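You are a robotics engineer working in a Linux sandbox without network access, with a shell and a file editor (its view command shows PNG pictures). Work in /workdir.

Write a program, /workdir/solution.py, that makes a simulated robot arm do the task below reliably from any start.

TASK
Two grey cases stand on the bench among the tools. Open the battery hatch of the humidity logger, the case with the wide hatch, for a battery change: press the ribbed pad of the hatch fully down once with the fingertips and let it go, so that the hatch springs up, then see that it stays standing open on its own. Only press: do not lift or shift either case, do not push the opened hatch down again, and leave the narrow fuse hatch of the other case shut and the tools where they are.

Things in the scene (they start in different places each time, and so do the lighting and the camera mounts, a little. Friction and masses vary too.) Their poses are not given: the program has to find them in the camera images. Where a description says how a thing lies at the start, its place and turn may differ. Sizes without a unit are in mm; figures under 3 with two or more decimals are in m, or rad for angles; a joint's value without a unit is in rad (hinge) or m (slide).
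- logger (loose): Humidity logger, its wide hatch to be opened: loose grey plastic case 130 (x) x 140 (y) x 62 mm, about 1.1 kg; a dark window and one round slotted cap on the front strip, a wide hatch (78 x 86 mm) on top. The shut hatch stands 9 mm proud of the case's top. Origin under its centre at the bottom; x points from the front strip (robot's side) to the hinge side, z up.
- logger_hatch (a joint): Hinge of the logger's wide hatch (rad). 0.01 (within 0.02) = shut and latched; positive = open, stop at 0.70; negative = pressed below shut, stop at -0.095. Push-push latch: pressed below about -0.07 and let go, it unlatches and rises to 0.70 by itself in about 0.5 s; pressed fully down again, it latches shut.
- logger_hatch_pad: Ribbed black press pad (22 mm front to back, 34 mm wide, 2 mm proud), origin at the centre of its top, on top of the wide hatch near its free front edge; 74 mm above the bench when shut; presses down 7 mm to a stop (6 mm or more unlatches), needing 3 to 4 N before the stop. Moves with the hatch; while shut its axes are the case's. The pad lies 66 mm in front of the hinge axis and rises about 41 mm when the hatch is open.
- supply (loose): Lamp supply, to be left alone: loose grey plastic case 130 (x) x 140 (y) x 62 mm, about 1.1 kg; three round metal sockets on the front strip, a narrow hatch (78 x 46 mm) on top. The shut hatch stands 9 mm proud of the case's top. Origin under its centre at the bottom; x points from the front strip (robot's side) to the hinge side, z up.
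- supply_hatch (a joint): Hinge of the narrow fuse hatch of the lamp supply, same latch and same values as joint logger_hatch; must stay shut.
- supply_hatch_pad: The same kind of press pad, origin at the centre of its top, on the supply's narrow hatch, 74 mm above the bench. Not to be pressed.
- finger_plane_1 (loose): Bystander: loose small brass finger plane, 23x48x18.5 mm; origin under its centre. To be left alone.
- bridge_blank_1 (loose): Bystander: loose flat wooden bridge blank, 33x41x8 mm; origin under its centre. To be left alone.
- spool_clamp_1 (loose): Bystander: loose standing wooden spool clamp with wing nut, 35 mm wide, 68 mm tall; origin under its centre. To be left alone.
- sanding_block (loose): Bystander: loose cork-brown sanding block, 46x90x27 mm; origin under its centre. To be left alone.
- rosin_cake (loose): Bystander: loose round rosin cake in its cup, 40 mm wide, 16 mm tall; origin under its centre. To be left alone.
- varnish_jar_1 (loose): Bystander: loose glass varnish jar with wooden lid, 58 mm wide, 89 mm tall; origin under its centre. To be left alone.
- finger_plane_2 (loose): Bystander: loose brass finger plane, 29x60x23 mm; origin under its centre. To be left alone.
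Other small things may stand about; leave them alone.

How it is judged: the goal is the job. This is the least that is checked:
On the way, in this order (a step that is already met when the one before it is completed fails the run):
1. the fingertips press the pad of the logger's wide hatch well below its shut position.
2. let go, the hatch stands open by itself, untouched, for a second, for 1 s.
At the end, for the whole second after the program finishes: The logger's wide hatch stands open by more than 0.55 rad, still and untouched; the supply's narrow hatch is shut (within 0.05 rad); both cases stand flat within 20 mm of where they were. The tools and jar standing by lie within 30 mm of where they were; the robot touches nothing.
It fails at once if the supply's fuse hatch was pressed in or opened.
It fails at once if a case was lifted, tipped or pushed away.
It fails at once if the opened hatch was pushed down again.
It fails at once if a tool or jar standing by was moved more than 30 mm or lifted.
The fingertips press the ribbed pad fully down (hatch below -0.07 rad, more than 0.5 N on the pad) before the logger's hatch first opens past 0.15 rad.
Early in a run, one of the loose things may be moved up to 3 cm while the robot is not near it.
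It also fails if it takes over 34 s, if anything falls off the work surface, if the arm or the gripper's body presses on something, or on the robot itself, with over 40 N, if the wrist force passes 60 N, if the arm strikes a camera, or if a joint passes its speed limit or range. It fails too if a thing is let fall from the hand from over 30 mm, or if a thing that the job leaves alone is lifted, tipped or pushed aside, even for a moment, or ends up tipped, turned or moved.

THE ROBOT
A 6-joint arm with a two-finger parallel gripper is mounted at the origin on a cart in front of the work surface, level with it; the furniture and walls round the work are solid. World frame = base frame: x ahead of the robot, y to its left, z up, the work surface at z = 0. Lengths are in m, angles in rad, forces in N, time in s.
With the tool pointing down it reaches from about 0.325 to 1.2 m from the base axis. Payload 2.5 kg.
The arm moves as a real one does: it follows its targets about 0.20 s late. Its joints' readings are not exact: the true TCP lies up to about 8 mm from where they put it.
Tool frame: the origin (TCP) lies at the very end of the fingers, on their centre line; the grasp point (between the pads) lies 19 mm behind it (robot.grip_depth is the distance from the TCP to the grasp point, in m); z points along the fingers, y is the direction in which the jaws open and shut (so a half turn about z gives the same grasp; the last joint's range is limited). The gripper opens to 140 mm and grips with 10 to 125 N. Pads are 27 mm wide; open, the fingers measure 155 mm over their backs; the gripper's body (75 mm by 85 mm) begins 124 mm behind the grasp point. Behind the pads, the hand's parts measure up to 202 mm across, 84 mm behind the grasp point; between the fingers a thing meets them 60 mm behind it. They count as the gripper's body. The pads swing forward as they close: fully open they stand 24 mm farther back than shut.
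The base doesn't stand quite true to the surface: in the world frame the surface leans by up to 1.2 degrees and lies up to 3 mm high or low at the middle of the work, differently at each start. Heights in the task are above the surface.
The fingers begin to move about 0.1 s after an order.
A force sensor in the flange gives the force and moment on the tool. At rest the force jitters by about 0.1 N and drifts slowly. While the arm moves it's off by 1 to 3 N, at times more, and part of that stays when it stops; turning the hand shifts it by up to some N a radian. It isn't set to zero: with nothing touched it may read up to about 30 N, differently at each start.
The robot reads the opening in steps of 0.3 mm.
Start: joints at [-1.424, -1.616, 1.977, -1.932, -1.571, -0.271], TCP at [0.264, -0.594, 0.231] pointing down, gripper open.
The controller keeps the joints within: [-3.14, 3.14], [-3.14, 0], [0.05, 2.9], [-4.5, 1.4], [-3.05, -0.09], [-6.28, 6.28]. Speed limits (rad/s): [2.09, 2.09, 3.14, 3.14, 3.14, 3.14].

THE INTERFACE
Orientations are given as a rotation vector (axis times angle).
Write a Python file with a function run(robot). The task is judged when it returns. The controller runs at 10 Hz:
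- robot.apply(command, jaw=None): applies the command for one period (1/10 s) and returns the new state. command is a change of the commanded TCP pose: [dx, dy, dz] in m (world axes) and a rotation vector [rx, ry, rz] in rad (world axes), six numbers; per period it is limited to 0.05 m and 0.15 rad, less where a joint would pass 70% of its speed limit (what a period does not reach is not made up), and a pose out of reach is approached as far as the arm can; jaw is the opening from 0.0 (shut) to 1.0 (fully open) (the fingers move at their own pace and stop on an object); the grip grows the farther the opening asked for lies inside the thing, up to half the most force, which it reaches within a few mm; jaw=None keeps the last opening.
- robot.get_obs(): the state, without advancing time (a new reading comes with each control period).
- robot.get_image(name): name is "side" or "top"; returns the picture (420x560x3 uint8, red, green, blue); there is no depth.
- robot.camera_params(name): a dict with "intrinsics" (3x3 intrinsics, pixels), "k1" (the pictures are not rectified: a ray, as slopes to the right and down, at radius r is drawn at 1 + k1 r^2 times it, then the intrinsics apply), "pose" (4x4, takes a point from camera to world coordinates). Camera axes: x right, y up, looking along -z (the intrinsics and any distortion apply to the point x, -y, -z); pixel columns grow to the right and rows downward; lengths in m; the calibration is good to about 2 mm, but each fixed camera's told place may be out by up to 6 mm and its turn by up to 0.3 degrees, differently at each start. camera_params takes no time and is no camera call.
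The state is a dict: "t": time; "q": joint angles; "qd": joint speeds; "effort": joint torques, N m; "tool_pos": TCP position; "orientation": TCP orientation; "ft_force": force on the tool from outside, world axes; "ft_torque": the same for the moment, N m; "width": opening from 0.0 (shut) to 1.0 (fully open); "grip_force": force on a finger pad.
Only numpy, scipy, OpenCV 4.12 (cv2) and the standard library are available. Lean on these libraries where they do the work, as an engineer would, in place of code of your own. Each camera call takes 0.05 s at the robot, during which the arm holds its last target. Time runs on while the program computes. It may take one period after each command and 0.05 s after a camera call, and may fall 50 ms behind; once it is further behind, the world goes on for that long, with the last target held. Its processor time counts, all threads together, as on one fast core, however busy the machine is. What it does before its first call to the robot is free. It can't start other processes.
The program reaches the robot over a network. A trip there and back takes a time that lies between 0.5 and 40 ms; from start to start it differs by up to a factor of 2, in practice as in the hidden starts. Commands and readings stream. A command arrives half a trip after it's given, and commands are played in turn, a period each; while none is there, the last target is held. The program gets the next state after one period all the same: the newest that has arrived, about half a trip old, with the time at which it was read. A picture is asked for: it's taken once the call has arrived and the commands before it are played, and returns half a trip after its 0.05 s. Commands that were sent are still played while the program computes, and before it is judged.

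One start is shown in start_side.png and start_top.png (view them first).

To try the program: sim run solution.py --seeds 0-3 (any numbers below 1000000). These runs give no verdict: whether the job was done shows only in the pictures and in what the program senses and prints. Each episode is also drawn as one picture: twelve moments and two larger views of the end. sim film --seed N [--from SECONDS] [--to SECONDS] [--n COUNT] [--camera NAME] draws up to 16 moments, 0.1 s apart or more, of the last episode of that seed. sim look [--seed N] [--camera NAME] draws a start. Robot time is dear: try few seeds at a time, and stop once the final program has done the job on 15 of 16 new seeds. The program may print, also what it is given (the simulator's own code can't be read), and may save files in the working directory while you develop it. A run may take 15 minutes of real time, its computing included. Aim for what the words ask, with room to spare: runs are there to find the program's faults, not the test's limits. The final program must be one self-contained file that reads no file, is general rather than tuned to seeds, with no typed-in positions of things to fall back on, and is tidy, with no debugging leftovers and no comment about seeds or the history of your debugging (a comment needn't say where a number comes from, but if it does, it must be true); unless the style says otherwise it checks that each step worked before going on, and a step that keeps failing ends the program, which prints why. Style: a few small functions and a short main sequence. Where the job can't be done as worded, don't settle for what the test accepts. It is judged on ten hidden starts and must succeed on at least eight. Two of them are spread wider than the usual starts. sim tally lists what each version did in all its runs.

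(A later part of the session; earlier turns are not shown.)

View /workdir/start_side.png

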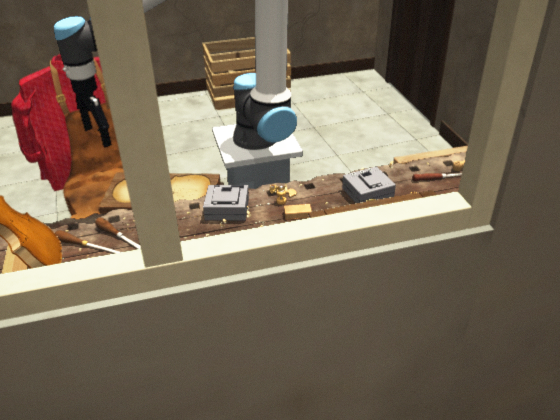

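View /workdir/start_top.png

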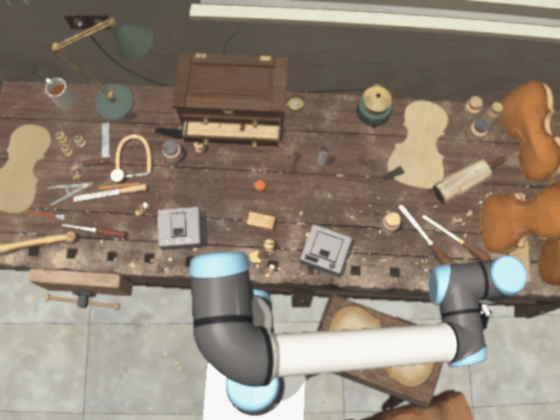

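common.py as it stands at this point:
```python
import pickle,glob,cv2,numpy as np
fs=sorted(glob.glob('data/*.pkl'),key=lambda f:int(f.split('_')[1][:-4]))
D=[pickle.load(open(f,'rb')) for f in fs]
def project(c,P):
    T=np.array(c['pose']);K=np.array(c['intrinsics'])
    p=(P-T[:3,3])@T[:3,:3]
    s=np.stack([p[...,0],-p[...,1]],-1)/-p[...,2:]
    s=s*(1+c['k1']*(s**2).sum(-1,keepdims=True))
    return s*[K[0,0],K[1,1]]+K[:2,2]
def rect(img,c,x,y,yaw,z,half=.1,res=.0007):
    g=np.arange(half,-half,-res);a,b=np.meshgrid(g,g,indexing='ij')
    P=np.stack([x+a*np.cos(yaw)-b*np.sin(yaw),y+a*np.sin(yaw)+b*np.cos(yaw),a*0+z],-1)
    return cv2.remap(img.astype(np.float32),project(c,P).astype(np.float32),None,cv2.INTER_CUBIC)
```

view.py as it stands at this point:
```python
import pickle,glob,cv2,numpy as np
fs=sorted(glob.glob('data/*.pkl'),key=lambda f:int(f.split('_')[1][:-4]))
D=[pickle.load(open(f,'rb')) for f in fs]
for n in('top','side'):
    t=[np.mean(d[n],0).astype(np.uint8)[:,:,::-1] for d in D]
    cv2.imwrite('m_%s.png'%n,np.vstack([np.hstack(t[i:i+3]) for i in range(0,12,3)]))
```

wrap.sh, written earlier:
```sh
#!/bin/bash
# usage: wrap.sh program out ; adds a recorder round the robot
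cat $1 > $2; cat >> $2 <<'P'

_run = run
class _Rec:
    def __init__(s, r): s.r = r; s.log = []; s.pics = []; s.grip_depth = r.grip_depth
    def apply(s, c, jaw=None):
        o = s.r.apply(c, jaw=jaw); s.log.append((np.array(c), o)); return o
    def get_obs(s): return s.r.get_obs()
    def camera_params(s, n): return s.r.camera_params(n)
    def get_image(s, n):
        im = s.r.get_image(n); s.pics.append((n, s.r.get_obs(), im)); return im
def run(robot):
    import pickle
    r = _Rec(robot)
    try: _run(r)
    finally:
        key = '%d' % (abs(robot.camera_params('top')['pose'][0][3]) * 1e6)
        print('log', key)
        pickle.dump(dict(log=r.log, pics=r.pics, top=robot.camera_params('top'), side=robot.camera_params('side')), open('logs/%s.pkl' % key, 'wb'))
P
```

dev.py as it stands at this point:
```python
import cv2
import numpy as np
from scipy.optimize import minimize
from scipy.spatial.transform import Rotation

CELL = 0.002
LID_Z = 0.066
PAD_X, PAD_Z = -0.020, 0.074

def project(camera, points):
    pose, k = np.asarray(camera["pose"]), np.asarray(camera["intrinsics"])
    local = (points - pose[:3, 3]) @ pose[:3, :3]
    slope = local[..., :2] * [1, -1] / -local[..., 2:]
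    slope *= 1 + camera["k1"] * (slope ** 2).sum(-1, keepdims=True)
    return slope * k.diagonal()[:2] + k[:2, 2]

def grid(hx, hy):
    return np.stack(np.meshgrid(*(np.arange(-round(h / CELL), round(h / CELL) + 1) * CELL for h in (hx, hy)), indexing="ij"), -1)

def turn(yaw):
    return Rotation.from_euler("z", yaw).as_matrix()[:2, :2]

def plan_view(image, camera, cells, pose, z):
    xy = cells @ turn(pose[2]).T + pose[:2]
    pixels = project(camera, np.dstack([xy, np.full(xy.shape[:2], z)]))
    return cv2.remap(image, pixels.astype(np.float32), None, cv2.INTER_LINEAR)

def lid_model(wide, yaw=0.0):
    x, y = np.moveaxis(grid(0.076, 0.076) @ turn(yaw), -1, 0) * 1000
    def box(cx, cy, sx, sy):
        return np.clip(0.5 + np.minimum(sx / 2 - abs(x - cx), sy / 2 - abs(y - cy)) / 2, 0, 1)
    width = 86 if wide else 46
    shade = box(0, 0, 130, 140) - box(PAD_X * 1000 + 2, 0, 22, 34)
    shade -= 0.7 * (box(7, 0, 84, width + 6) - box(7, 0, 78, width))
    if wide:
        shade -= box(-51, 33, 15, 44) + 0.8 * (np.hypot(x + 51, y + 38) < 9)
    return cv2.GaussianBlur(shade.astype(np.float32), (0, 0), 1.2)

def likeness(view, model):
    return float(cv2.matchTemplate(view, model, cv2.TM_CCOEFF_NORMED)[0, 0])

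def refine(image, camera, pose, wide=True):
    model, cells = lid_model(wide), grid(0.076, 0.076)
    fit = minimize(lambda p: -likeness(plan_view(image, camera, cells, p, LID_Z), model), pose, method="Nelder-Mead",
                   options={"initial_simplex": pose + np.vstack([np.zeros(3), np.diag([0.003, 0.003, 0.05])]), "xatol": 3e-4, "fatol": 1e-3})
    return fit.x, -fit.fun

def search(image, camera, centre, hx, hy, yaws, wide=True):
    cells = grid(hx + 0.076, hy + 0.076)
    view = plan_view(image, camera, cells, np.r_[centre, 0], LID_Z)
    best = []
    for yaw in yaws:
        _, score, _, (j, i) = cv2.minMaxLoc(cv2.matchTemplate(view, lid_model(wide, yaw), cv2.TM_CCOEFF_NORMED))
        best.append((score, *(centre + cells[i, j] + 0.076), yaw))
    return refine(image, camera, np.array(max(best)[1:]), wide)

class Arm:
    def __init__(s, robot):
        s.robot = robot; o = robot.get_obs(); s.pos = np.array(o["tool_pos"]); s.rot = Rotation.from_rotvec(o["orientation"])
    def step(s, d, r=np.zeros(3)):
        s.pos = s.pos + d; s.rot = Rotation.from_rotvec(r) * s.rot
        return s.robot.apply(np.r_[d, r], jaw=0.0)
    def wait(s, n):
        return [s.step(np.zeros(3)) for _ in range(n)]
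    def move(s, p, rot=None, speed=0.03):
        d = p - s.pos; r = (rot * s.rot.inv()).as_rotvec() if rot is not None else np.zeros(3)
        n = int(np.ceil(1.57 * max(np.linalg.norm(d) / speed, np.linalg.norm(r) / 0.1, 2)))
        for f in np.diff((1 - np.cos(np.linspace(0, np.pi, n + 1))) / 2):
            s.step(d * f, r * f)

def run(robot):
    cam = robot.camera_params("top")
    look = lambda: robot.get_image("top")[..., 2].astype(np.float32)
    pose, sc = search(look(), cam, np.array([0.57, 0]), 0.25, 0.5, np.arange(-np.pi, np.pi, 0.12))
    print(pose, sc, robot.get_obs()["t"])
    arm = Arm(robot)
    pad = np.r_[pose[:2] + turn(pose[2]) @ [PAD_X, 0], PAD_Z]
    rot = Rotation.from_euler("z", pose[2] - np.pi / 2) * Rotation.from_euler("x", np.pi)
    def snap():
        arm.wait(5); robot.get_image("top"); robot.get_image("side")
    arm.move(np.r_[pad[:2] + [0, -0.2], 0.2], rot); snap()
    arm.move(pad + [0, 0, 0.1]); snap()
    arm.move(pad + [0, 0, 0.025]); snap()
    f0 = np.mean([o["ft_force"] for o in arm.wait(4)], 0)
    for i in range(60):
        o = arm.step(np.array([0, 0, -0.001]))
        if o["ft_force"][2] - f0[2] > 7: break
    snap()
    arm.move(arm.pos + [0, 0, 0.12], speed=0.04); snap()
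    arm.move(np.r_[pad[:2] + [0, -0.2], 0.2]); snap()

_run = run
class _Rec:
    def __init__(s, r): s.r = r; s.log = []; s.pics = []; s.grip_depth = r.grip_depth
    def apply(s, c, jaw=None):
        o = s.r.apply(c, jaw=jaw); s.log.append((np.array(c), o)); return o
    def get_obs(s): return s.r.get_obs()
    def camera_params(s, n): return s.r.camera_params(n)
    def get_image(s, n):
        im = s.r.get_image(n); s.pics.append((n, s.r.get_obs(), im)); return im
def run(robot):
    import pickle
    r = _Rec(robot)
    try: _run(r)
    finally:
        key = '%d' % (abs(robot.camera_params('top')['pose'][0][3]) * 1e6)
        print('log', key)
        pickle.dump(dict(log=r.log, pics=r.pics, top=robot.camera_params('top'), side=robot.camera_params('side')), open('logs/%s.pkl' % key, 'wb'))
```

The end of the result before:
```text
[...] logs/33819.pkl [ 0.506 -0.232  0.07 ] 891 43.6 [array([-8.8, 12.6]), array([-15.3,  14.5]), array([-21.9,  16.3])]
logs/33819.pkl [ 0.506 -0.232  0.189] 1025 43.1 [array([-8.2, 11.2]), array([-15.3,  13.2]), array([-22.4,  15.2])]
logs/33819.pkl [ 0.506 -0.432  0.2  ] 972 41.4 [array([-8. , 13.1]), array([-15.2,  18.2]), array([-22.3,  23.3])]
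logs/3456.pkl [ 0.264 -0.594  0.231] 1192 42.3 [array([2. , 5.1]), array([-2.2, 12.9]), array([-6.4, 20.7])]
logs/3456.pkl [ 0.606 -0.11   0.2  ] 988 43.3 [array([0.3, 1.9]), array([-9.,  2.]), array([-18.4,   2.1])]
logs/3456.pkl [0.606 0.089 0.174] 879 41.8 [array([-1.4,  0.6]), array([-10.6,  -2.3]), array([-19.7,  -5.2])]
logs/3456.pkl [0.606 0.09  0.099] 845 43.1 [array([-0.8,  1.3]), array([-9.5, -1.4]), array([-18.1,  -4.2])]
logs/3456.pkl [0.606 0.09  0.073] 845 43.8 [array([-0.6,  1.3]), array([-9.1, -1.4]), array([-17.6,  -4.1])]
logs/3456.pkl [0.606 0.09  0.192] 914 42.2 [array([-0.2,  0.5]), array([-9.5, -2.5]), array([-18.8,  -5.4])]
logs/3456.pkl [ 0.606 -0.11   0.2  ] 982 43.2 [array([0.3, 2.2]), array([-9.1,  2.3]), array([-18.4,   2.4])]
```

```bash
cd /workdir; cat > solution.py <<'E'
"""Open the humidity logger's push-push hatch with one press of the shut fingertips.

The top camera finds the logger by its lid, corrects the aim by the blue cap on
the wrist and measures the hatch's angle. The force sensor guards the press.
A case's pose is (x, y, yaw); units are m, rad, N and s unless stated.
"""
import cv2
import numpy as np
from scipy.optimize import least_squares, minimize
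from scipy.spatial.transform import Rotation

CELL = 0.002                    # resolution of the plan views
BENCH = (0.25, 0.90, -0.55, 0.55)  # x and y limits of the search
LID_REACH = 0.076               # half the side of the lid's model
LID_Z = 0.066                   # mean height of the lid's markings
PAD = np.array([-0.020, 0.0, 0.074])    # in the case's frame
HINGE = np.array([0.046, 0.0, 0.067])
CAP_HEIGHT, CAP_RADIUS = 0.392, 0.042   # wrist cap, on the tool axis above the TCP

MIN_LID_MATCH, MIN_HATCH_MATCH = 0.65, 0.6
OPEN_ANGLE, SHUT_ANGLE = 0.55, 0.15
TRAVEL_Z = 0.20                 # clears the tools and the open hatch
ASIDE = 0.32                    # the hand's distance from a case that is to be seen
PRESS_ABOVE, PRESS_BELOW = 0.025, 0.022  # span of the press about the pad's nominal height
TOUCH_FORCE, STOP_FORCE = 1.5, 8.0
LAST_PRESS_START = 21.0         # a later press could overrun the time limit


class StepFailed(Exception):
    """A step did not work; the message says why."""


# Vision

def project(camera, points):
    """Pixels of world points."""
    pose, k = np.asarray(camera["pose"]), np.asarray(camera["intrinsics"])
    local = (points - pose[:3, 3]) @ pose[:3, :3]
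    slope = local[..., :2] * [1, -1] / -local[..., 2:]
    slope *= 1 + camera["k1"] * (slope ** 2).sum(-1, keepdims=True)
    return slope * k.diagonal()[:2] + k[:2, 2]


def sample(image, camera, points):
    """The image's values at a grid of world points."""
    return cv2.remap(image, project(camera, points).astype(np.float32), None, cv2.INTER_LINEAR)


def grid(x_min, x_max, y_min, y_max, z):
    """Points on a level plane, x along the rows and y along the columns."""
    xs, ys = np.arange(x_min, x_max + CELL / 2, CELL), np.arange(y_min, y_max + CELL / 2, CELL)
    return np.dstack(np.meshgrid(xs, ys, [z], indexing="ij"))


def to_world(pose, points):
    return points @ Rotation.from_euler("z", pose[2]).as_matrix().T + [pose[0], pose[1], 0]


def detail(shades):
    """Local contrast, which the lighting and the arm's shadow hardly change."""
    log = np.log(shades.astype(np.float32) + 20)
    return log - cv2.GaussianBlur(log, (0, 0), 4)


def match(view, model):
    return cv2.matchTemplate(view, model, cv2.TM_CCOEFF_NORMED)


def draw_lid(points, wide):
    """The look of the logger's (wide) or the supply's shut lid, laid out in mm."""
    x, y = points[..., 0] * 1000, points[..., 1] * 1000

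    def box(cx, cy, length, width):
        return np.clip(0.5 + np.minimum(length / 2 - abs(x - cx), width / 2 - abs(y - cy)) / 2, 0, 1)

    hatch_width = 86 if wide else 46
    gap = box(7, 0, 84, hatch_width + 6) - box(7, 0, 78, hatch_width)
    shade = box(0, 0, 130, 140) - box(-18, 0, 22, 34) - 0.7 * gap
    if wide:
        shade -= box(-51, 33, 15, 44) + 0.8 * (np.hypot(x + 51, y + 38) < 9)
    return detail(cv2.GaussianBlur(70 + 120 * shade, (0, 0), 1.2))


def locate_logger(image, camera):
    """The pose of the shut logger, or None if it is not clearly seen."""
    blue = image[..., 2].astype(np.float32)
    bench, lid = grid(*BENCH, LID_Z), grid(-LID_REACH, LID_REACH, -LID_REACH, LID_REACH, LID_Z)
    view = detail(sample(blue, camera, bench))
    guesses = []
    for yaw in np.arange(-np.pi, np.pi, 0.1):
        model = draw_lid(to_world((0, 0, -yaw), lid), wide=True)
        _, score, _, (column, row) = cv2.minMaxLoc(match(view, model))
        guesses.append((score, *(bench[row, column, :2] + LID_REACH), yaw))
    guess = np.array(max(guesses)[1:])

    def likeness(pose, model):
        return match(detail(sample(blue, camera, to_world(pose, lid))), model).item()

    logger, supply = draw_lid(lid, wide=True), draw_lid(lid, wide=False)
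    simplex = guess + np.vstack([np.zeros(3), np.diag([CELL, CELL, 0.05])])
    pose = minimize(lambda p: -likeness(p, logger), guess, method="Nelder-Mead",
                    options={"initial_simplex": simplex, "xatol": 3e-4, "fatol": 1e-3}).x
    return pose if likeness(pose, logger) > max(MIN_LID_MATCH, likeness(pose, supply)) else None


def hand_offset(image, camera, tcp):
    """The hand's place as the camera sees it minus its place by the joints, or None."""
    expected = tcp + [0, 0, CAP_HEIGHT]
    points = grid(-0.07, 0.07, -0.07, 0.07, 0) + expected
    colours = sample(image.astype(np.float32), camera, points)
    blueness = colours[..., 2] - colours[..., 0]
    middle = np.linalg.norm(points - expected, axis=-1) < CAP_RADIUS / 2
    mask = (blueness > np.median(blueness[middle]) / 2).astype(np.uint8)
    _, labels = cv2.connectedComponents(mask)
    cap = labels == np.bincount(labels[middle]).argmax()
    radius = CELL * np.sqrt(cap.sum() / np.pi)
    return points[cap].mean(0) - expected if abs(radius - CAP_RADIUS) < 0.006 else None


def hatch_angle(image, camera, pose):
    """The angle at which the hatch's face and pad fit the image best, or None."""
    blue = image[..., 2].astype(np.float32)
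    face = grid(PAD[0] - 0.010, PAD[0] + 0.040, -0.036, 0.036, PAD[2])
    on_pad = (abs(face - PAD)[..., :2] < [0.011, 0.017]).all(-1)
    model = cv2.GaussianBlur((~on_pad).astype(np.float32), (0, 0), 1.5)
    fits = []
    for angle in np.arange(0, 0.81, 0.025):
        tilted = (face - HINGE) @ Rotation.from_euler("y", angle).as_matrix().T + HINGE
        fits.append((match(sample(blue, camera, to_world(pose, tilted)), model).item(), angle))
    score, angle = max(fits)
    return angle if score > MIN_HATCH_MATCH else None


# Motion, always with the fingers shut

def hold(robot, periods):
    return [robot.apply(np.zeros(6), jaw=0.0) for _ in range(periods)]


def move(robot, target, orientation=None):
    """Move smoothly from rest to rest, on an arc round the base."""
    state = robot.get_obs()
    start, end = (np.array([np.hypot(x, y), np.arctan2(y, x), z]) for x, y, z in (state["tool_pos"], target))
    turn = np.zeros(3)
    if orientation is not None:
        turn = (orientation * Rotation.from_rotvec(state["orientation"]).inv()).as_rotvec()
    periods = int(max(np.max(abs(end - start) / [0.025, 0.05, 0.022]), np.linalg.norm(turn) / 0.08, 4)) + 1
    share = (1 - np.cos(np.linspace(0, np.pi, periods + 1))) / 2
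    radius, bearing, z = (start + np.outer(share, end - start)).T
    path = np.column_stack([radius * np.cos(bearing), radius * np.sin(bearing), z])
    for step, part in zip(np.diff(path, axis=0), np.diff(share)):
        robot.apply(np.r_[step, turn * part], jaw=0.0)
    hold(robot, 5)


def swing(robot, distance):
    """Move round the base at travel height, to the left if distance is positive."""
    x, y, _ = robot.get_obs()["tool_pos"]
    move(robot, to_world((0, 0, distance / np.hypot(x, y)), np.array([x, y, TRAVEL_Z])))


# Steps

def observe(robot, measure, args, complaint, nudge):
    """Measure in the top picture; after a miss, swing the arm by nudge and look again."""
    for attempt in range(3):
        if attempt:
            swing(robot, nudge)
        result = measure(robot.get_image("top"), robot.camera_params("top"), *args())
        if result is not None:
            return result
    raise StepFailed(complaint)
E
cat > t3.py <<'E'
from common import *
import solution as S,time
from solution import *
def scores(im,c,p):
    lid=grid(-LID_REACH,LID_REACH,-LID_REACH,LID_REACH,LID_Z);v=detail(sample(im[...,2].astype(np.float32),c,to_world(p,lid)))
    return [round(match(v,draw_lid(lid,w)).item(),2) for w in(1,0)]
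def hs(im,c,p):
    for th in np.arange(.98,0,-.02):
        S.MIN_HATCH_MATCH=th;a=hatch_angle(im,c,p)
        if a is not None: return round(a,2),round(th,2)
if __name__=='__main__':
  for d in D:
    im,c=d['top'][0],d['top_p'];t=time.time();p=locate_logger(im,c);t=time.time()-t
    im2=im.copy();cv2.circle(im2,tuple(project(c,np.r_[p[:2],.06]).astype(int).tolist()),32,(110,90,80),-1)
    tcp=d['obs']['tool_pos']
    print(p.round(4),scores(im,c,p),round(t,2),hs(im,c,p),locate_logger(im2,c),(hand_offset(im,c,tcp)*1000).round(1),cv2.getRectSubPix(im,(1,1),tuple(project(c,tcp+[0,0,.39]))))
  for f in sorted(glob.glob('logs/*.pkl')):
    L=pickle.load(open(f,'rb'));c=L['top'];T=[(o,im) for n,o,im in L['pics'] if n=='top'];p=locate_logger(T[0][1],c)
    for o,im in T: print(f,locate_logger(im,c),scores(im,c,p),hs(im,c,p),(hand_offset(im,c,o['tool_pos'])*1000).round(1))
E
python3 t3.py
```

```text
[ 0.5239 -0.2233  0.4432] [0.94, 0.84] 0.31 (np.float64(0.02), np.float64(0.98)) None [-2.3 10.2 -0. ] [[[194 235 243]]]
[ 0.6247  0.0823 -0.3918] [0.94, 0.85] 0.3 (np.float64(0.0), np.float64(0.98)) None [ 4.2  1.7 -0. ] [[[187 232 244]]]
[0.5157 0.2858 0.016 ] [0.91, 0.84] 0.34 (np.float64(0.0), np.float64(0.98)) None [7.  3.4 0. ] [[[183 231 243]]]
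[ 0.5605 -0.2541  0.3147] [0.94, 0.87] 0.32 (np.float64(0.02), np.float64(0.98)) None [ 3.8 -3.5 -0. ] [[[189 233 245]]]
[ 0.6243  0.22   -0.0568] [0.92, 0.85] 0.33 (np.float64(0.05), np.float64(0.98)) None [-6.8  5.3 -0. ] [[[211 244 247]]]
[ 0.4324 -0.1683 -0.1259] [0.92, 0.84] 0.32 (np.float64(0.02), np.float64(0.98)) None [-1.   3.1 -0. ] [[[199 238 245]]]
[ 0.6557  0.0955 -0.491 ] [0.93, 0.87] 0.33 (np.float64(0.02), np.float64(0.98)) None [ 4.7 -0.9 -0. ] [[[197 239 246]]]
[ 0.5394 -0.1576  0.0298] [0.92, 0.85] 0.31 (np.float64(0.0), np.float64(0.98)) None [5.3 2.5 0. ] [[[197 238 246]]]
[0.5004 0.2952 0.5071] [0.93, 0.86] 0.32 (np.float64(0.02), np.float64(0.98)) None [ 0.6 -0.9 -0. ] [[[202 238 244]]]
[ 0.6764 -0.1113  0.5931] [0.92, 0.88] 0.28 (np.float64(0.02), np.float64(0.98)) None [ 8.6  3.8 -0. ] [[[196 238 246]]]
[ 0.6414  0.1619 -0.3182] [0.93, 0.83] 0.31 (np.float64(0.02), np.float64(0.98)) None [0.4 5.3 0. ] [[[192 234 244]]]
[ 0.5274  0.112  -1.0566] [0.91, 0.82] 0.34 (np.float64(0.0), np.float64(0.98)) None [-4.6  2.4 -0. ] [[[180 227 242]]]
logs/17870.pkl [0.51568008 0.28576167 0.01596215] [0.91, 0.84] (np.float64(0.0), np.float64(0.98)) [7.  3.4 0. ]
logs/17870.pkl [0.51569185 0.28577021 0.01401173] [0.75, 0.67] (np.float64(0.02), np.float64(0.92)) [ 5.6  5.9 -0. ]
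logs/17870.pkl None [0.17, 0.18] (np.float64(0.6), np.float64(0.52)) [ 5.2  6.5 -0. ]
logs/17870.pkl None [0.12, 0.12] (np.float64(0.0), np.float64(0.5)) [4.5 5.9 0. ]
logs/17870.pkl None [0.12, 0.12] (np.float64(0.0), np.float64(0.16)) [ 3.8  5.9 -0. ]
logs/17870.pkl None [0.22, 0.18] (np.float64(0.7), np.float64(0.4)) [ 5.4  6.1 -0. ]
logs/17870.pkl None [0.58, 0.52] (np.float64(0.73), np.float64(0.92)) [5.5 6.  0. ]
logs/33819.pkl [ 0.52388128 -0.22328616  0.44324486] [0.94, 0.84] (np.float64(0.02), np.float64(0.98)) [-2.3 10.2 -0. ]
logs/33819.pkl [ 0.52393228 -0.22341174  0.44281666] [0.94, 0.84] (np.float64(0.02), np.float64(0.98)) [-4.9 10.8 -0. ]
logs/33819.pkl None [0.1, 0.07] None [-4.7 10.3  0. ]
logs/33819.pkl None [0.2, 0.19] (np.float64(0.4), np.float64(0.24)) [-5.2 10.9 -0. ]
logs/33819.pkl None [0.22, 0.23] (np.float64(0.3), np.float64(0.4)) [-5.7 11.8 -0. ]
logs/33819.pkl None [-0.0, -0.02] (np.float64(0.0), np.float64(0.04)) [-4.8 10.3 -0. ]
logs/33819.pkl None [0.7, 0.63] (np.float64(0.73), np.float64(0.96)) [-4.7 10.9 -0. ]
logs/3456.pkl [ 0.62471805  0.08225611 -0.39184789] [0.94, 0.85] (np.float64(0.0), np.float64(0.98)) [4.2 1.7 0. ]
logs/3456.pkl [ 0.62449537  0.0823201  -0.39497512] [0.86, 0.76] (np.float64(0.0), np.float64(0.98)) [4.5 2.  0. ]
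logs/3456.pkl None [0.12, 0.13] (np.float64(0.38), np.float64(0.54)) [ 2.7  1.8 -0. ]
logs/3456.pkl None [0.11, 0.08] (np.float64(0.0), np.float64(0.1)) [3.  2.4 0. ]
logs/3456.pkl None [0.1, 0.08] (np.float64(0.8), np.float64(0.02)) [ 3.1  2.5 -0. ]
logs/3456.pkl None [0.15, 0.15] (np.float64(0.55), np.float64(0.52)) [4.  1.9 0. ]
logs/3456.pkl None [0.59, 0.51] (np.float64(0.73), np.float64(0.96)) [ 4.6  2.2 -0. ]
```

```bash
cd /workdir; python3 - <<'E'
s=open('solution.py').read()
s=s.replace("import least_squares, minimize","import minimize").replace("0.65, 0.6\n","0.7, 0.7\n")
a=s.index("def locate_logger");b=s.index("def hand_offset")
s=s[:a]+'''def fit_logger(blue, camera, lid, guess):
    """Refine a guessed pose; None unless the lid there is the logger's, not the supply's."""
    def likeness(pose, model):
        return match(detail(sample(blue, camera, to_world(pose, lid))), model).item()

    logger, supply = draw_lid(lid, wide=True), draw_lid(lid, wide=False)
    simplex = guess + np.vstack([np.zeros(3), np.diag([CELL, CELL, 0.05])])
    pose = minimize(lambda p: -likeness(p, logger), guess, method="Nelder-Mead",
                    options={"initial_simplex": simplex, "xatol": 3e-4, "fatol": 1e-3}).x
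    return pose if likeness(pose, logger) > max(MIN_LID_MATCH, likeness(pose, supply)) else None


def locate_logger(image, camera):
    """The pose of the shut logger, taken from the two most lid-like places, or None."""
    blue = image[..., 2].astype(np.float32)
    bench, lid = grid(*BENCH, LID_Z), grid(-LID_REACH, LID_REACH, -LID_REACH, LID_REACH, LID_Z)
    view = detail(sample(blue, camera, bench))
    yaws = np.arange(-np.pi, np.pi, 0.1)
    scores = np.array([match(view, draw_lid(to_world((0, 0, -yaw), lid), wide=True)) for yaw in yaws])
    centres = bench[:scores.shape[1], :scores.shape[2], :2] + LID_REACH
    for _ in range(2):
        turn, row, column = np.unravel_index(scores.argmax(), scores.shape)
        pose = fit_logger(blue, camera, lid, np.r_[centres[row, column], yaws[turn]])
        if pose is not None:
            return pose
        scores[:, np.linalg.norm(centres - centres[row, column], axis=-1) < LID_REACH] = -1
    return None


'''+s[b:]
a=s.index("    colours = sample");b=s.index("    _, labels")
s=s[:a]+'''    red, green, blue = cv2.split(sample(image.astype(np.float32), camera, points))
    middle = np.linalg.norm(points - expected, axis=-1) < CAP_RADIUS / 2
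    tint = np.minimum(green, blue) - red
    mask = (tint > 0.5 * np.median(tint[middle])) & (blue > 0.6 * np.median(blue[middle]))
'''+s[b:].replace("connectedComponents(mask)","connectedComponents(mask.astype(np.uint8))")
s=s[:s.index("def observe")]+'''def observe(robot, measure, nudge, complaint):
    """Measure in the top picture; after a miss, swing the arm by nudge and look again."""
    for attempt in range(3):
        if attempt:
            swing(robot, nudge)
        result = measure(robot.get_image("top"), robot.camera_params("top"))
        if result is not None:
            return result
    raise StepFailed(complaint)


def hover(robot, pose, offset=0.0):
    """Bring the fingertips over the pad, their width along its width; return the pad's place."""
    pad = to_world(pose, PAD) - offset
    move(robot, [*pad[:2], TRAVEL_Z], Rotation.from_euler("xz", [np.pi, pose[2] - np.pi / 2]))
    return pad


def press(robot, pad):
    """Press down to the hatch's stop, then rise faster than the hatch does."""
    move(robot, pad + [0, 0, PRESS_ABOVE])
    zero = np.mean([state["ft_force"][2] for state in hold(robot, 4)])
    force, z = 0.0, pad[2] + PRESS_ABOVE
    while force < STOP_FORCE and z > pad[2] - PRESS_BELOW:
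        step = 0.001 if force < TOUCH_FORCE else 0.0003
        state = robot.apply([0, 0, -step, 0, 0, 0], jaw=0.0)
        force, z = state["ft_force"][2] - zero, state["tool_pos"][2]
    move(robot, [*pad[:2], TRAVEL_Z])
    if force < STOP_FORCE:
        raise StepFailed("the fingertips met no stop at the pad's height")
    print(f"pressed to a stop at z = {z:.3f} m with {force:.1f} N")


def stands_open(robot, pose):
    """True if the hatch is open in two looks over a second apart, False if it is still shut."""
    angles = []
    for _ in range(2):
        angles.append(observe(robot, lambda image, camera: hatch_angle(image, camera, pose),
                              -0.08, "the hatch cannot be seen after the press"))
        if angles[0] < SHUT_ANGLE:
            return False
        hold(robot, 12)
    if min(angles) < OPEN_ANGLE:
        raise StepFailed(f"the hatch stands only {min(angles):.2f} rad open")
    print(f"the hatch stands open at {angles[0]:.2f}, then {angles[1]:.2f} rad")
    return True


def open_hatch(robot):
    pose = observe(robot, locate_logger, 0.25, "the logger was not found")
    hover(robot, pose)
    offset = observe(robot, lambda image, camera: hand_offset(image, camera, robot.get_obs()["tool_pos"]),
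                     -0.08, "the wrist cap was not found, so the aim is unchecked")
    swing(robot, -ASIDE)
    while robot.get_obs()["t"] < LAST_PRESS_START:
        # The case may have been moved since the last look.
        pose = observe(robot, locate_logger, -0.08, "the logger was lost from view")
        press(robot, hover(robot, pose, offset))
        swing(robot, -ASIDE)
        if stands_open(robot, pose):
            return
        print("the hatch is still shut")
    raise StepFailed("no time is left for another press")


def run(robot):
    try:
        open_hatch(robot)
    except StepFailed as reason:
        print(f"stopped: {reason}")
'''
open('solution.py','w').write(s)
E
python3 t3.py | cut -c1-150
# recorder: also keep a side picture with each top picture and one just before the press
python3 - <<'E'
s=open('wrap.sh').read()
s=s.replace("s.pics.append((n, s.r.get_obs(), im)); return im","s.pics.append((n, s.r.get_obs(), im))\n        if n == 'top': s.get_image('side')\n        return im")
s=s.replace("_run = run\n","_run = run\n_hold = hold\ndef hold(robot, n):\n    out = _hold(robot, n)\n    if n == 4: robot.get_image('side')\n    return out\n")
open('wrap.sh','w').write(s)
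E
mv logs logs1; mkdir logs; ./wrap.sh solution.py dev.py; sim run dev.py --seeds 1,5,9,11
```

```text
[ 0.5239 -0.2233  0.4432] [0.94, 0.84] 0.32 (np.float64(0.02), np.float64(0.98)) None [-1.5  9.2 -0. ] [[[194 235 243]]]
[ 0.6247  0.0823 -0.3918] [0.94, 0.85] 0.28 (np.float64(0.0), np.float64(0.98)) None [ 4.7  1.3 -0. ] [[[187 232 244]]]
[0.5157 0.2858 0.016 ] [0.91, 0.84] 0.3 (np.float64(0.0), np.float64(0.98)) None [7.8 3.2 0. ] [[[183 231 243]]]
[ 0.5605 -0.2541  0.3147] [0.94, 0.87] 0.29 (np.float64(0.02), np.float64(0.98)) None [ 4.3 -4.  -0. ] [[[189 233 245]]]
[ 0.6243  0.22   -0.0568] [0.92, 0.85] 0.34 (np.float64(0.05), np.float64(0.98)) None [-6.1  4.6 -0. ] [[[211 244 247]]]
[ 0.4324 -0.1683 -0.1259] [0.92, 0.84] 0.35 (np.float64(0.02), np.float64(0.98)) None [ 0.  2. -0.] [[[199 238 245]]]
[ 0.6557  0.0955 -0.491 ] [0.93, 0.87] 0.32 (np.float64(0.02), np.float64(0.98)) None [ 5.7 -1.6 -0. ] [[[197 239 246]]]
[ 0.5394 -0.1576  0.0298] [0.92, 0.85] 0.34 (np.float64(0.0), np.float64(0.98)) None [6.3 1.6 0. ] [[[197 238 246]]]
[0.5004 0.2952 0.5071] [0.93, 0.86] 0.33 (np.float64(0.02), np.float64(0.98)) None [ 1.6 -1.8 -0. ] [[[202 238 244]]]
[ 0.6764 -0.1113  0.5931] [0.92, 0.88] 0.32 (np.float64(0.02), np.float64(0.98)) None [10.   3.1 -0. ] [[[196 238 246]]]
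[ 0.6414  0.1619 -0.3182] [0.93, 0.83] 0.31 (np.float64(0.02), np.float64(0.98)) None [1.  4.5 0. ] [[[192 234 244]]]
[ 0.5274  0.112  -1.0566] [0.91, 0.82] 0.33 (np.float64(0.0), np.float64(0.98)) None [-3.5  2.2 -0. ] [[[180 227 242]]]
logs/17870.pkl [0.51568008 0.28576167 0.01596215] [0.91, 0.84] (np.float64(0.0), np.float64(0.98)) [7.8 3.2 0. ]
logs/17870.pkl [0.51569185 0.28577021 0.01401173] [0.75, 0.67] (np.float64(0.02), np.float64(0.92)) [ 6.6  7.4 -0. ]
logs/17870.pkl None [0.17, 0.18] (np.float64(0.6), np.float64(0.52)) [ 5.7  8.4 -0. ]
logs/17870.pkl None [0.12, 0.12] (np.float64(0.0), np.float64(0.5)) [5.2 7.9 0. ]
logs/17870.pkl None [0.12, 0.12] (np.float64(0.0), np.float64(0.16)) [ 4.4  7.8 -0. ]
logs/17870.pkl None [0.22, 0.18] (np.float64(0.7), np.float64(0.4)) [ 5.8  8.2 -0. ]
logs/17870.pkl None [0.58, 0.52] (np.float64(0.73), np.float64(0.92)) [6.6 7.4 0. ]
logs/33819.pkl [ 0.52388128 -0.22328616  0.44324486] [0.94, 0.84] (np.float64(0.02), np.float64(0.98)) [-1.5  9.2 -0. ]
logs/33819.pkl [ 0.52393228 -0.22341174  0.44281666] [0.94, 0.84] (np.float64(0.02), np.float64(0.98)) [-3.5 10.3 -0. ]
logs/33819.pkl None [0.1, 0.07] None [-3.6 10.3  0. ]
logs/33819.pkl None [0.2, 0.19] (np.float64(0.4), np.float64(0.24)) [-4.  10.7 -0. ]
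logs/33819.pkl None [0.22, 0.23] (np.float64(0.3), np.float64(0.4)) [-4.8 11.7 -0. ]
logs/33819.pkl None [-0.0, -0.02] (np.float64(0.0), np.float64(0.04)) [-3.8 10.1 -0. ]
logs/33819.pkl [ 0.52361931 -0.22261569  0.44041593] [0.7, 0.63] (np.float64(0.73), np.float64(0.96)) [-3.4 10.5 -0. ]
logs/3456.pkl [ 0.62471805  0.08225611 -0.39184789] [0.94, 0.85] (np.float64(0.0), np.float64(0.98)) [4.7 1.3 0. ]
logs/3456.pkl [ 0.62449537  0.0823201  -0.39497512] [0.86, 0.76] (np.float64(0.0), np.float64(0.98)) [5.2 2.5 0. ]
logs/3456.pkl None [0.12, 0.13] (np.float64(0.38), np.float64(0.54)) [ 3.3  2.7 -0. ]
logs/3456.pkl None [0.11, 0.08] (np.float64(0.0), np.float64(0.1)) [3.7 3.2 0. ]
logs/3456.pkl None [0.1, 0.08] (np.float64(0.8), np.float64(0.02)) [ 3.6  3.2 -0. ]
logs/3456.pkl None [0.15, 0.15] (np.float64(0.55), np.float64(0.52)) [4.3 2.6 0. ]
logs/3456.pkl None [0.59, 0.51] (np.float64(0.73), np.float64(0.96)) [ 5.2  2.8 -0. ]
seed 1: ran (18.67 s, 0.7 s of it while the program computed)
  peaks (forces smoothed over 0.04 s; joint_speed as a share of its limit): {'wrist_N': 10.74, 'joint_speed': 0.34}
  printed:
    pressed to a stop at z = 0.071 m with 8.1 N
    the hatch stands open at 0.73, then 0.73 rad
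    log 33819
seed 5: ran (20.29 s, 0.72 s of it while the program computed)
  peaks (forces smoothed over 0.04 s; joint_speed as a share of its limit): {'wrist_N': 12.1, 'joint_speed': 0.36}
  printed:
    pressed to a stop at z = 0.067 m with 9.0 N
    the hatch stands open at 0.73, then 0.73 rad
    log 20103
seed 9: ran (18.93 s, 0.67 s of it while the program computed)
  peaks (forces smoothed over 0.04 s; joint_speed as a share of its limit): {'wrist_N': 11.28, 'joint_speed': 0.36}
  printed:
    pressed to a stop at z = 0.069 m with 9.3 N
    the hatch stands open at 0.73, then 0.73 rad
    log 2464
seed 11: ran (20.8 s, 0.73 s of it while the program computed)
  peaks (forces smoothed over 0.04 s; joint_speed as a share of its limit): {'wrist_N': 10.38, 'joint_speed': 0.49}
  printed:
    pressed to a stop at z = 0.066 m with 8.1 N
    the hatch stands open at 0.70, then 0.70 rad
    log 34497
seed 1 drawn, picture: /workdir/pics/film_19_1.png
seed 5 drawn, picture: /workdir/pics/film_19_5.png
seed 9 drawn, picture: /workdir/pics/film_19_9.png
seed 11 drawn, picture: /workdir/pics/film_19_11.png
4 run
```

```bash
cd /workdir; cat > v4.py <<'E'
import pickle,glob,sys,os
from solution import *
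rows=[]
for f in sorted(glob.glob('logs/*.pkl'),key=os.path.getmtime)[-int(sys.argv[1]):]:
    L=pickle.load(open(f,'rb'));c=L['top'];cs=L['side']
    T=[(o,im) for n,o,im in L['pics'] if n=='top'];Sd=[(o,im) for n,o,im in L['pics'] if n=='side']
    p0=locate_logger(T[0][1],c);off=hand_offset(T[1][1],c,T[1][0]['tool_pos']);p1=locate_logger(T[2][1],c)
    if p0 is None or p1 is None or off is None: print(f,'IRREGULAR',len(T));continue
    import solution;solution.MIN_LID_MATCH=.3
    lid=grid(-LID_REACH,LID_REACH,-LID_REACH,LID_REACH,LID_Z);m=draw_lid(lid,True)
    sc=match(detail(sample(T[2][1][...,2].astype(np.float32),c,to_world(p1,lid))),m).item()
    p2=fit_logger(T[-1][1][...,2].astype(np.float32),c,lid,p1);solution.MIN_LID_MATCH=.7
    lg=[o for cm,o in L['log'] if cm[2] in(-.001,-.0003)];F=np.array([o['ft_force'][2] for o in lg]);F-=F[:4].mean();z=np.array([o['tool_pos'][2] for o in lg])
    zc=z[np.where(F<1.5)[0][-1]]
    print(f,len(T),p1.round(3),'sc %.2f'%sc,'moved',((p1-p0)*1e3).round(1),'t %.1f'%T[2][0]['t'],'after',None if p2 is None else((p2-p1)*1e3).round(1),'off',(off[:2]*1e3).round(1),'touch %.1f travel %.1f'%(zc*1e3,(zc-z[-1])*1e3))
    pad=to_world(p1,PAD);r=[]
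    for cam,im,h in[(cs,Sd[2][1],30),(cs,Sd[3][1],30),(cs,Sd[-1][1],30),(c,T[2][1],50),(c,T[-1][1],50)]:
        u,v=project(cam,pad+0)
        t=cv2.resize(cv2.getRectSubPix(im,(2*h,2*h),(u,v)),(240,240),interpolation=cv2.INTER_CUBIC);r.append(t)
    rows.append(np.hstack(r))
cv2.imwrite('z.png',np.vstack(rows)[...,::-1])
E
python3 v4.py 4
```

View /workdir/z.png

View /workdir/pics/film_19_5.png

```text
logs/34497.pkl 5 [ 0.527  0.112 -1.056] sc 0.91 moved [0.  0.  0.8] t 5.7 after [-0.3 -0.2  3.5] off [-8.2  4. ] touch 74.3 travel 7.8
logs/2464.pkl 5 [ 0.676 -0.111  0.593] sc 0.92 moved [0. 0. 0.] t 4.6 after [-0.4  0.9 -4.4] off [9.7 4.7] touch 76.9 travel 8.1
logs/33819.pkl 5 [ 0.524 -0.223  0.443] sc 0.94 moved [ 0.1 -0.1 -0.1] t 4.4 after [-0.3  0.7 -2.2] off [-3.4  9.9] touch 79.0 travel 7.6
logs/20103.pkl 5 [ 0.432 -0.168 -0.125] sc 0.92 moved [ 0.  -0.   0.6] t 4.8 after [-0.   0.4 -0.1] off [-1.5  2.4] touch 75.0 travel 7.9
```

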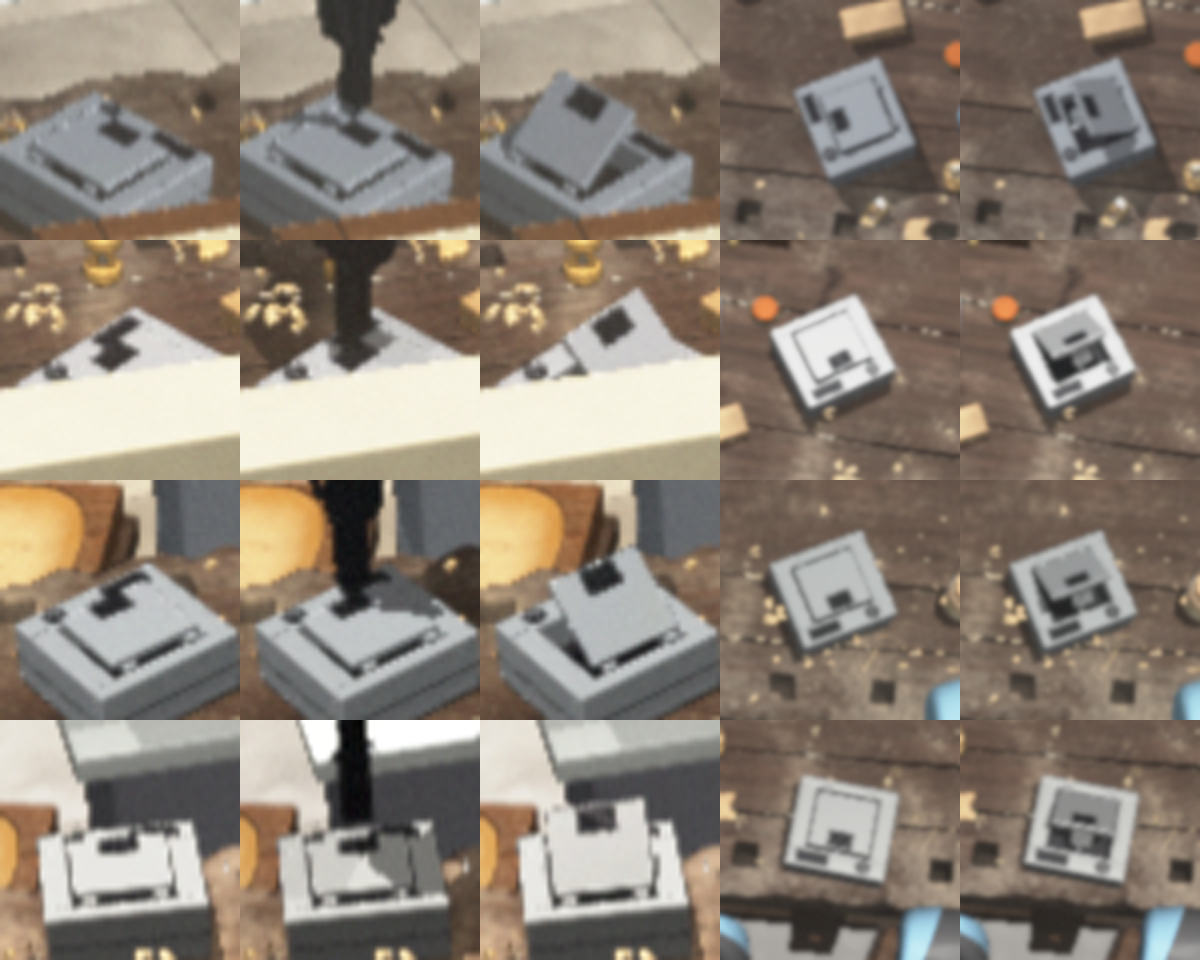

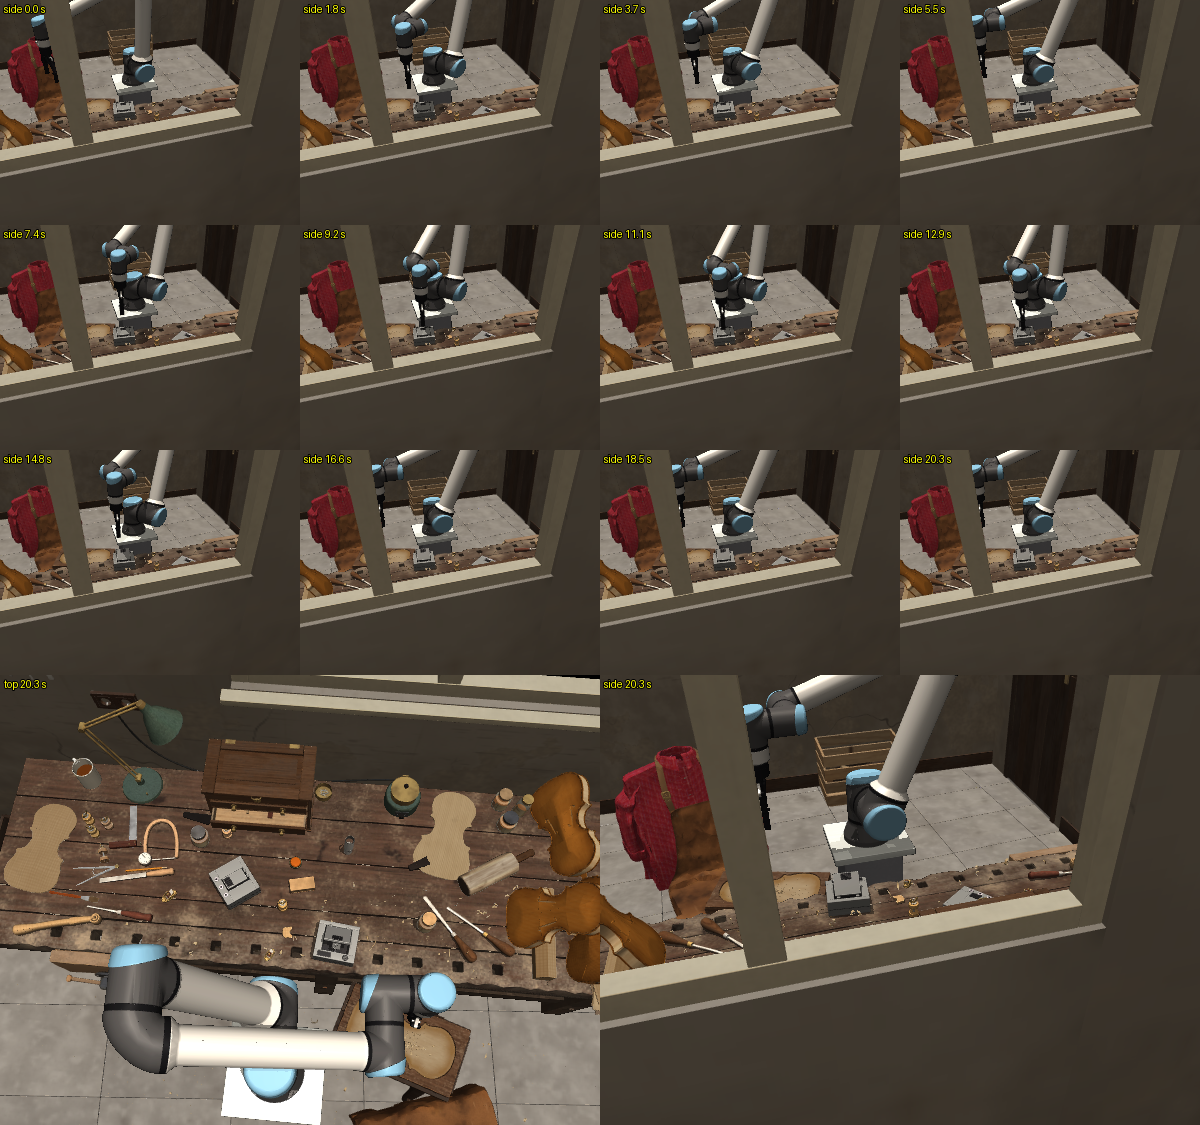

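```bash
cd /workdir; cat > v5.py <<'E'
import pickle,glob,sys,os
from solution import *
rows=[]
for f in sys.argv[1:]:
    L=pickle.load(open(f,'rb'));c=L['top']
    T=[(o,im) for n,o,im in L['pics'] if n=='top']
    g=grid(.3,.85,-.55,.55,.02)[::-1,::-1]
    a,b,e=[sample(T[i][1],c,g).astype(int) for i in(0,2 if 'logs/' in f else 1,-1)]
    rows.append(cv2.resize(np.hstack([np.clip(128+2*(b-a),0,255),np.clip(128+2*(e-b),0,255)]).astype(np.uint8),None,fx=.7,fy=.7))
if len(rows)%2: rows.append(rows[0]*0)
cv2.imwrite('z.png',np.vstack([np.hstack(rows[i:i+2]) for i in range(0,len(rows),2)])[...,::-1])
E
python3 v5.py logs/* logs1/*
python3 - <<'E'
from common import *
d=D[0]
for name,cam,px in[('coat top',d['side_p'],(50,62)),('coat/chair',d['top_p'],(440,392))]:
    T=cam['pose'];K=cam['intrinsics'];s=(np.array(px)-K[:2,2])/K[0,0];s=s/(1+cam['k1']*s@s)
    r=T[:3,:3]@[s[0],-s[1],-1]
    print(name,[(T[:3,3]+r*(z-T[2,3])/r[2]).round(2) for z in(-.3,0,.1,.2,.3)])
E
```

View /workdir/z.png

```text
coat top [array([-2.05, -1.11, -0.3 ]), array([-1.21, -0.96,  0.  ]), array([-0.93, -0.91,  0.1 ]), array([-0.65, -0.86,  0.2 ]), array([-0.38, -0.82,  0.3 ])]
coat/chair [array([-0.01, -0.68, -0.3 ]), array([-0.01, -0.6 ,  0.  ]), array([-0.  , -0.57,  0.1 ]), array([-0.  , -0.54,  0.2 ]), array([-0.  , -0.52,  0.3 ])]
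```

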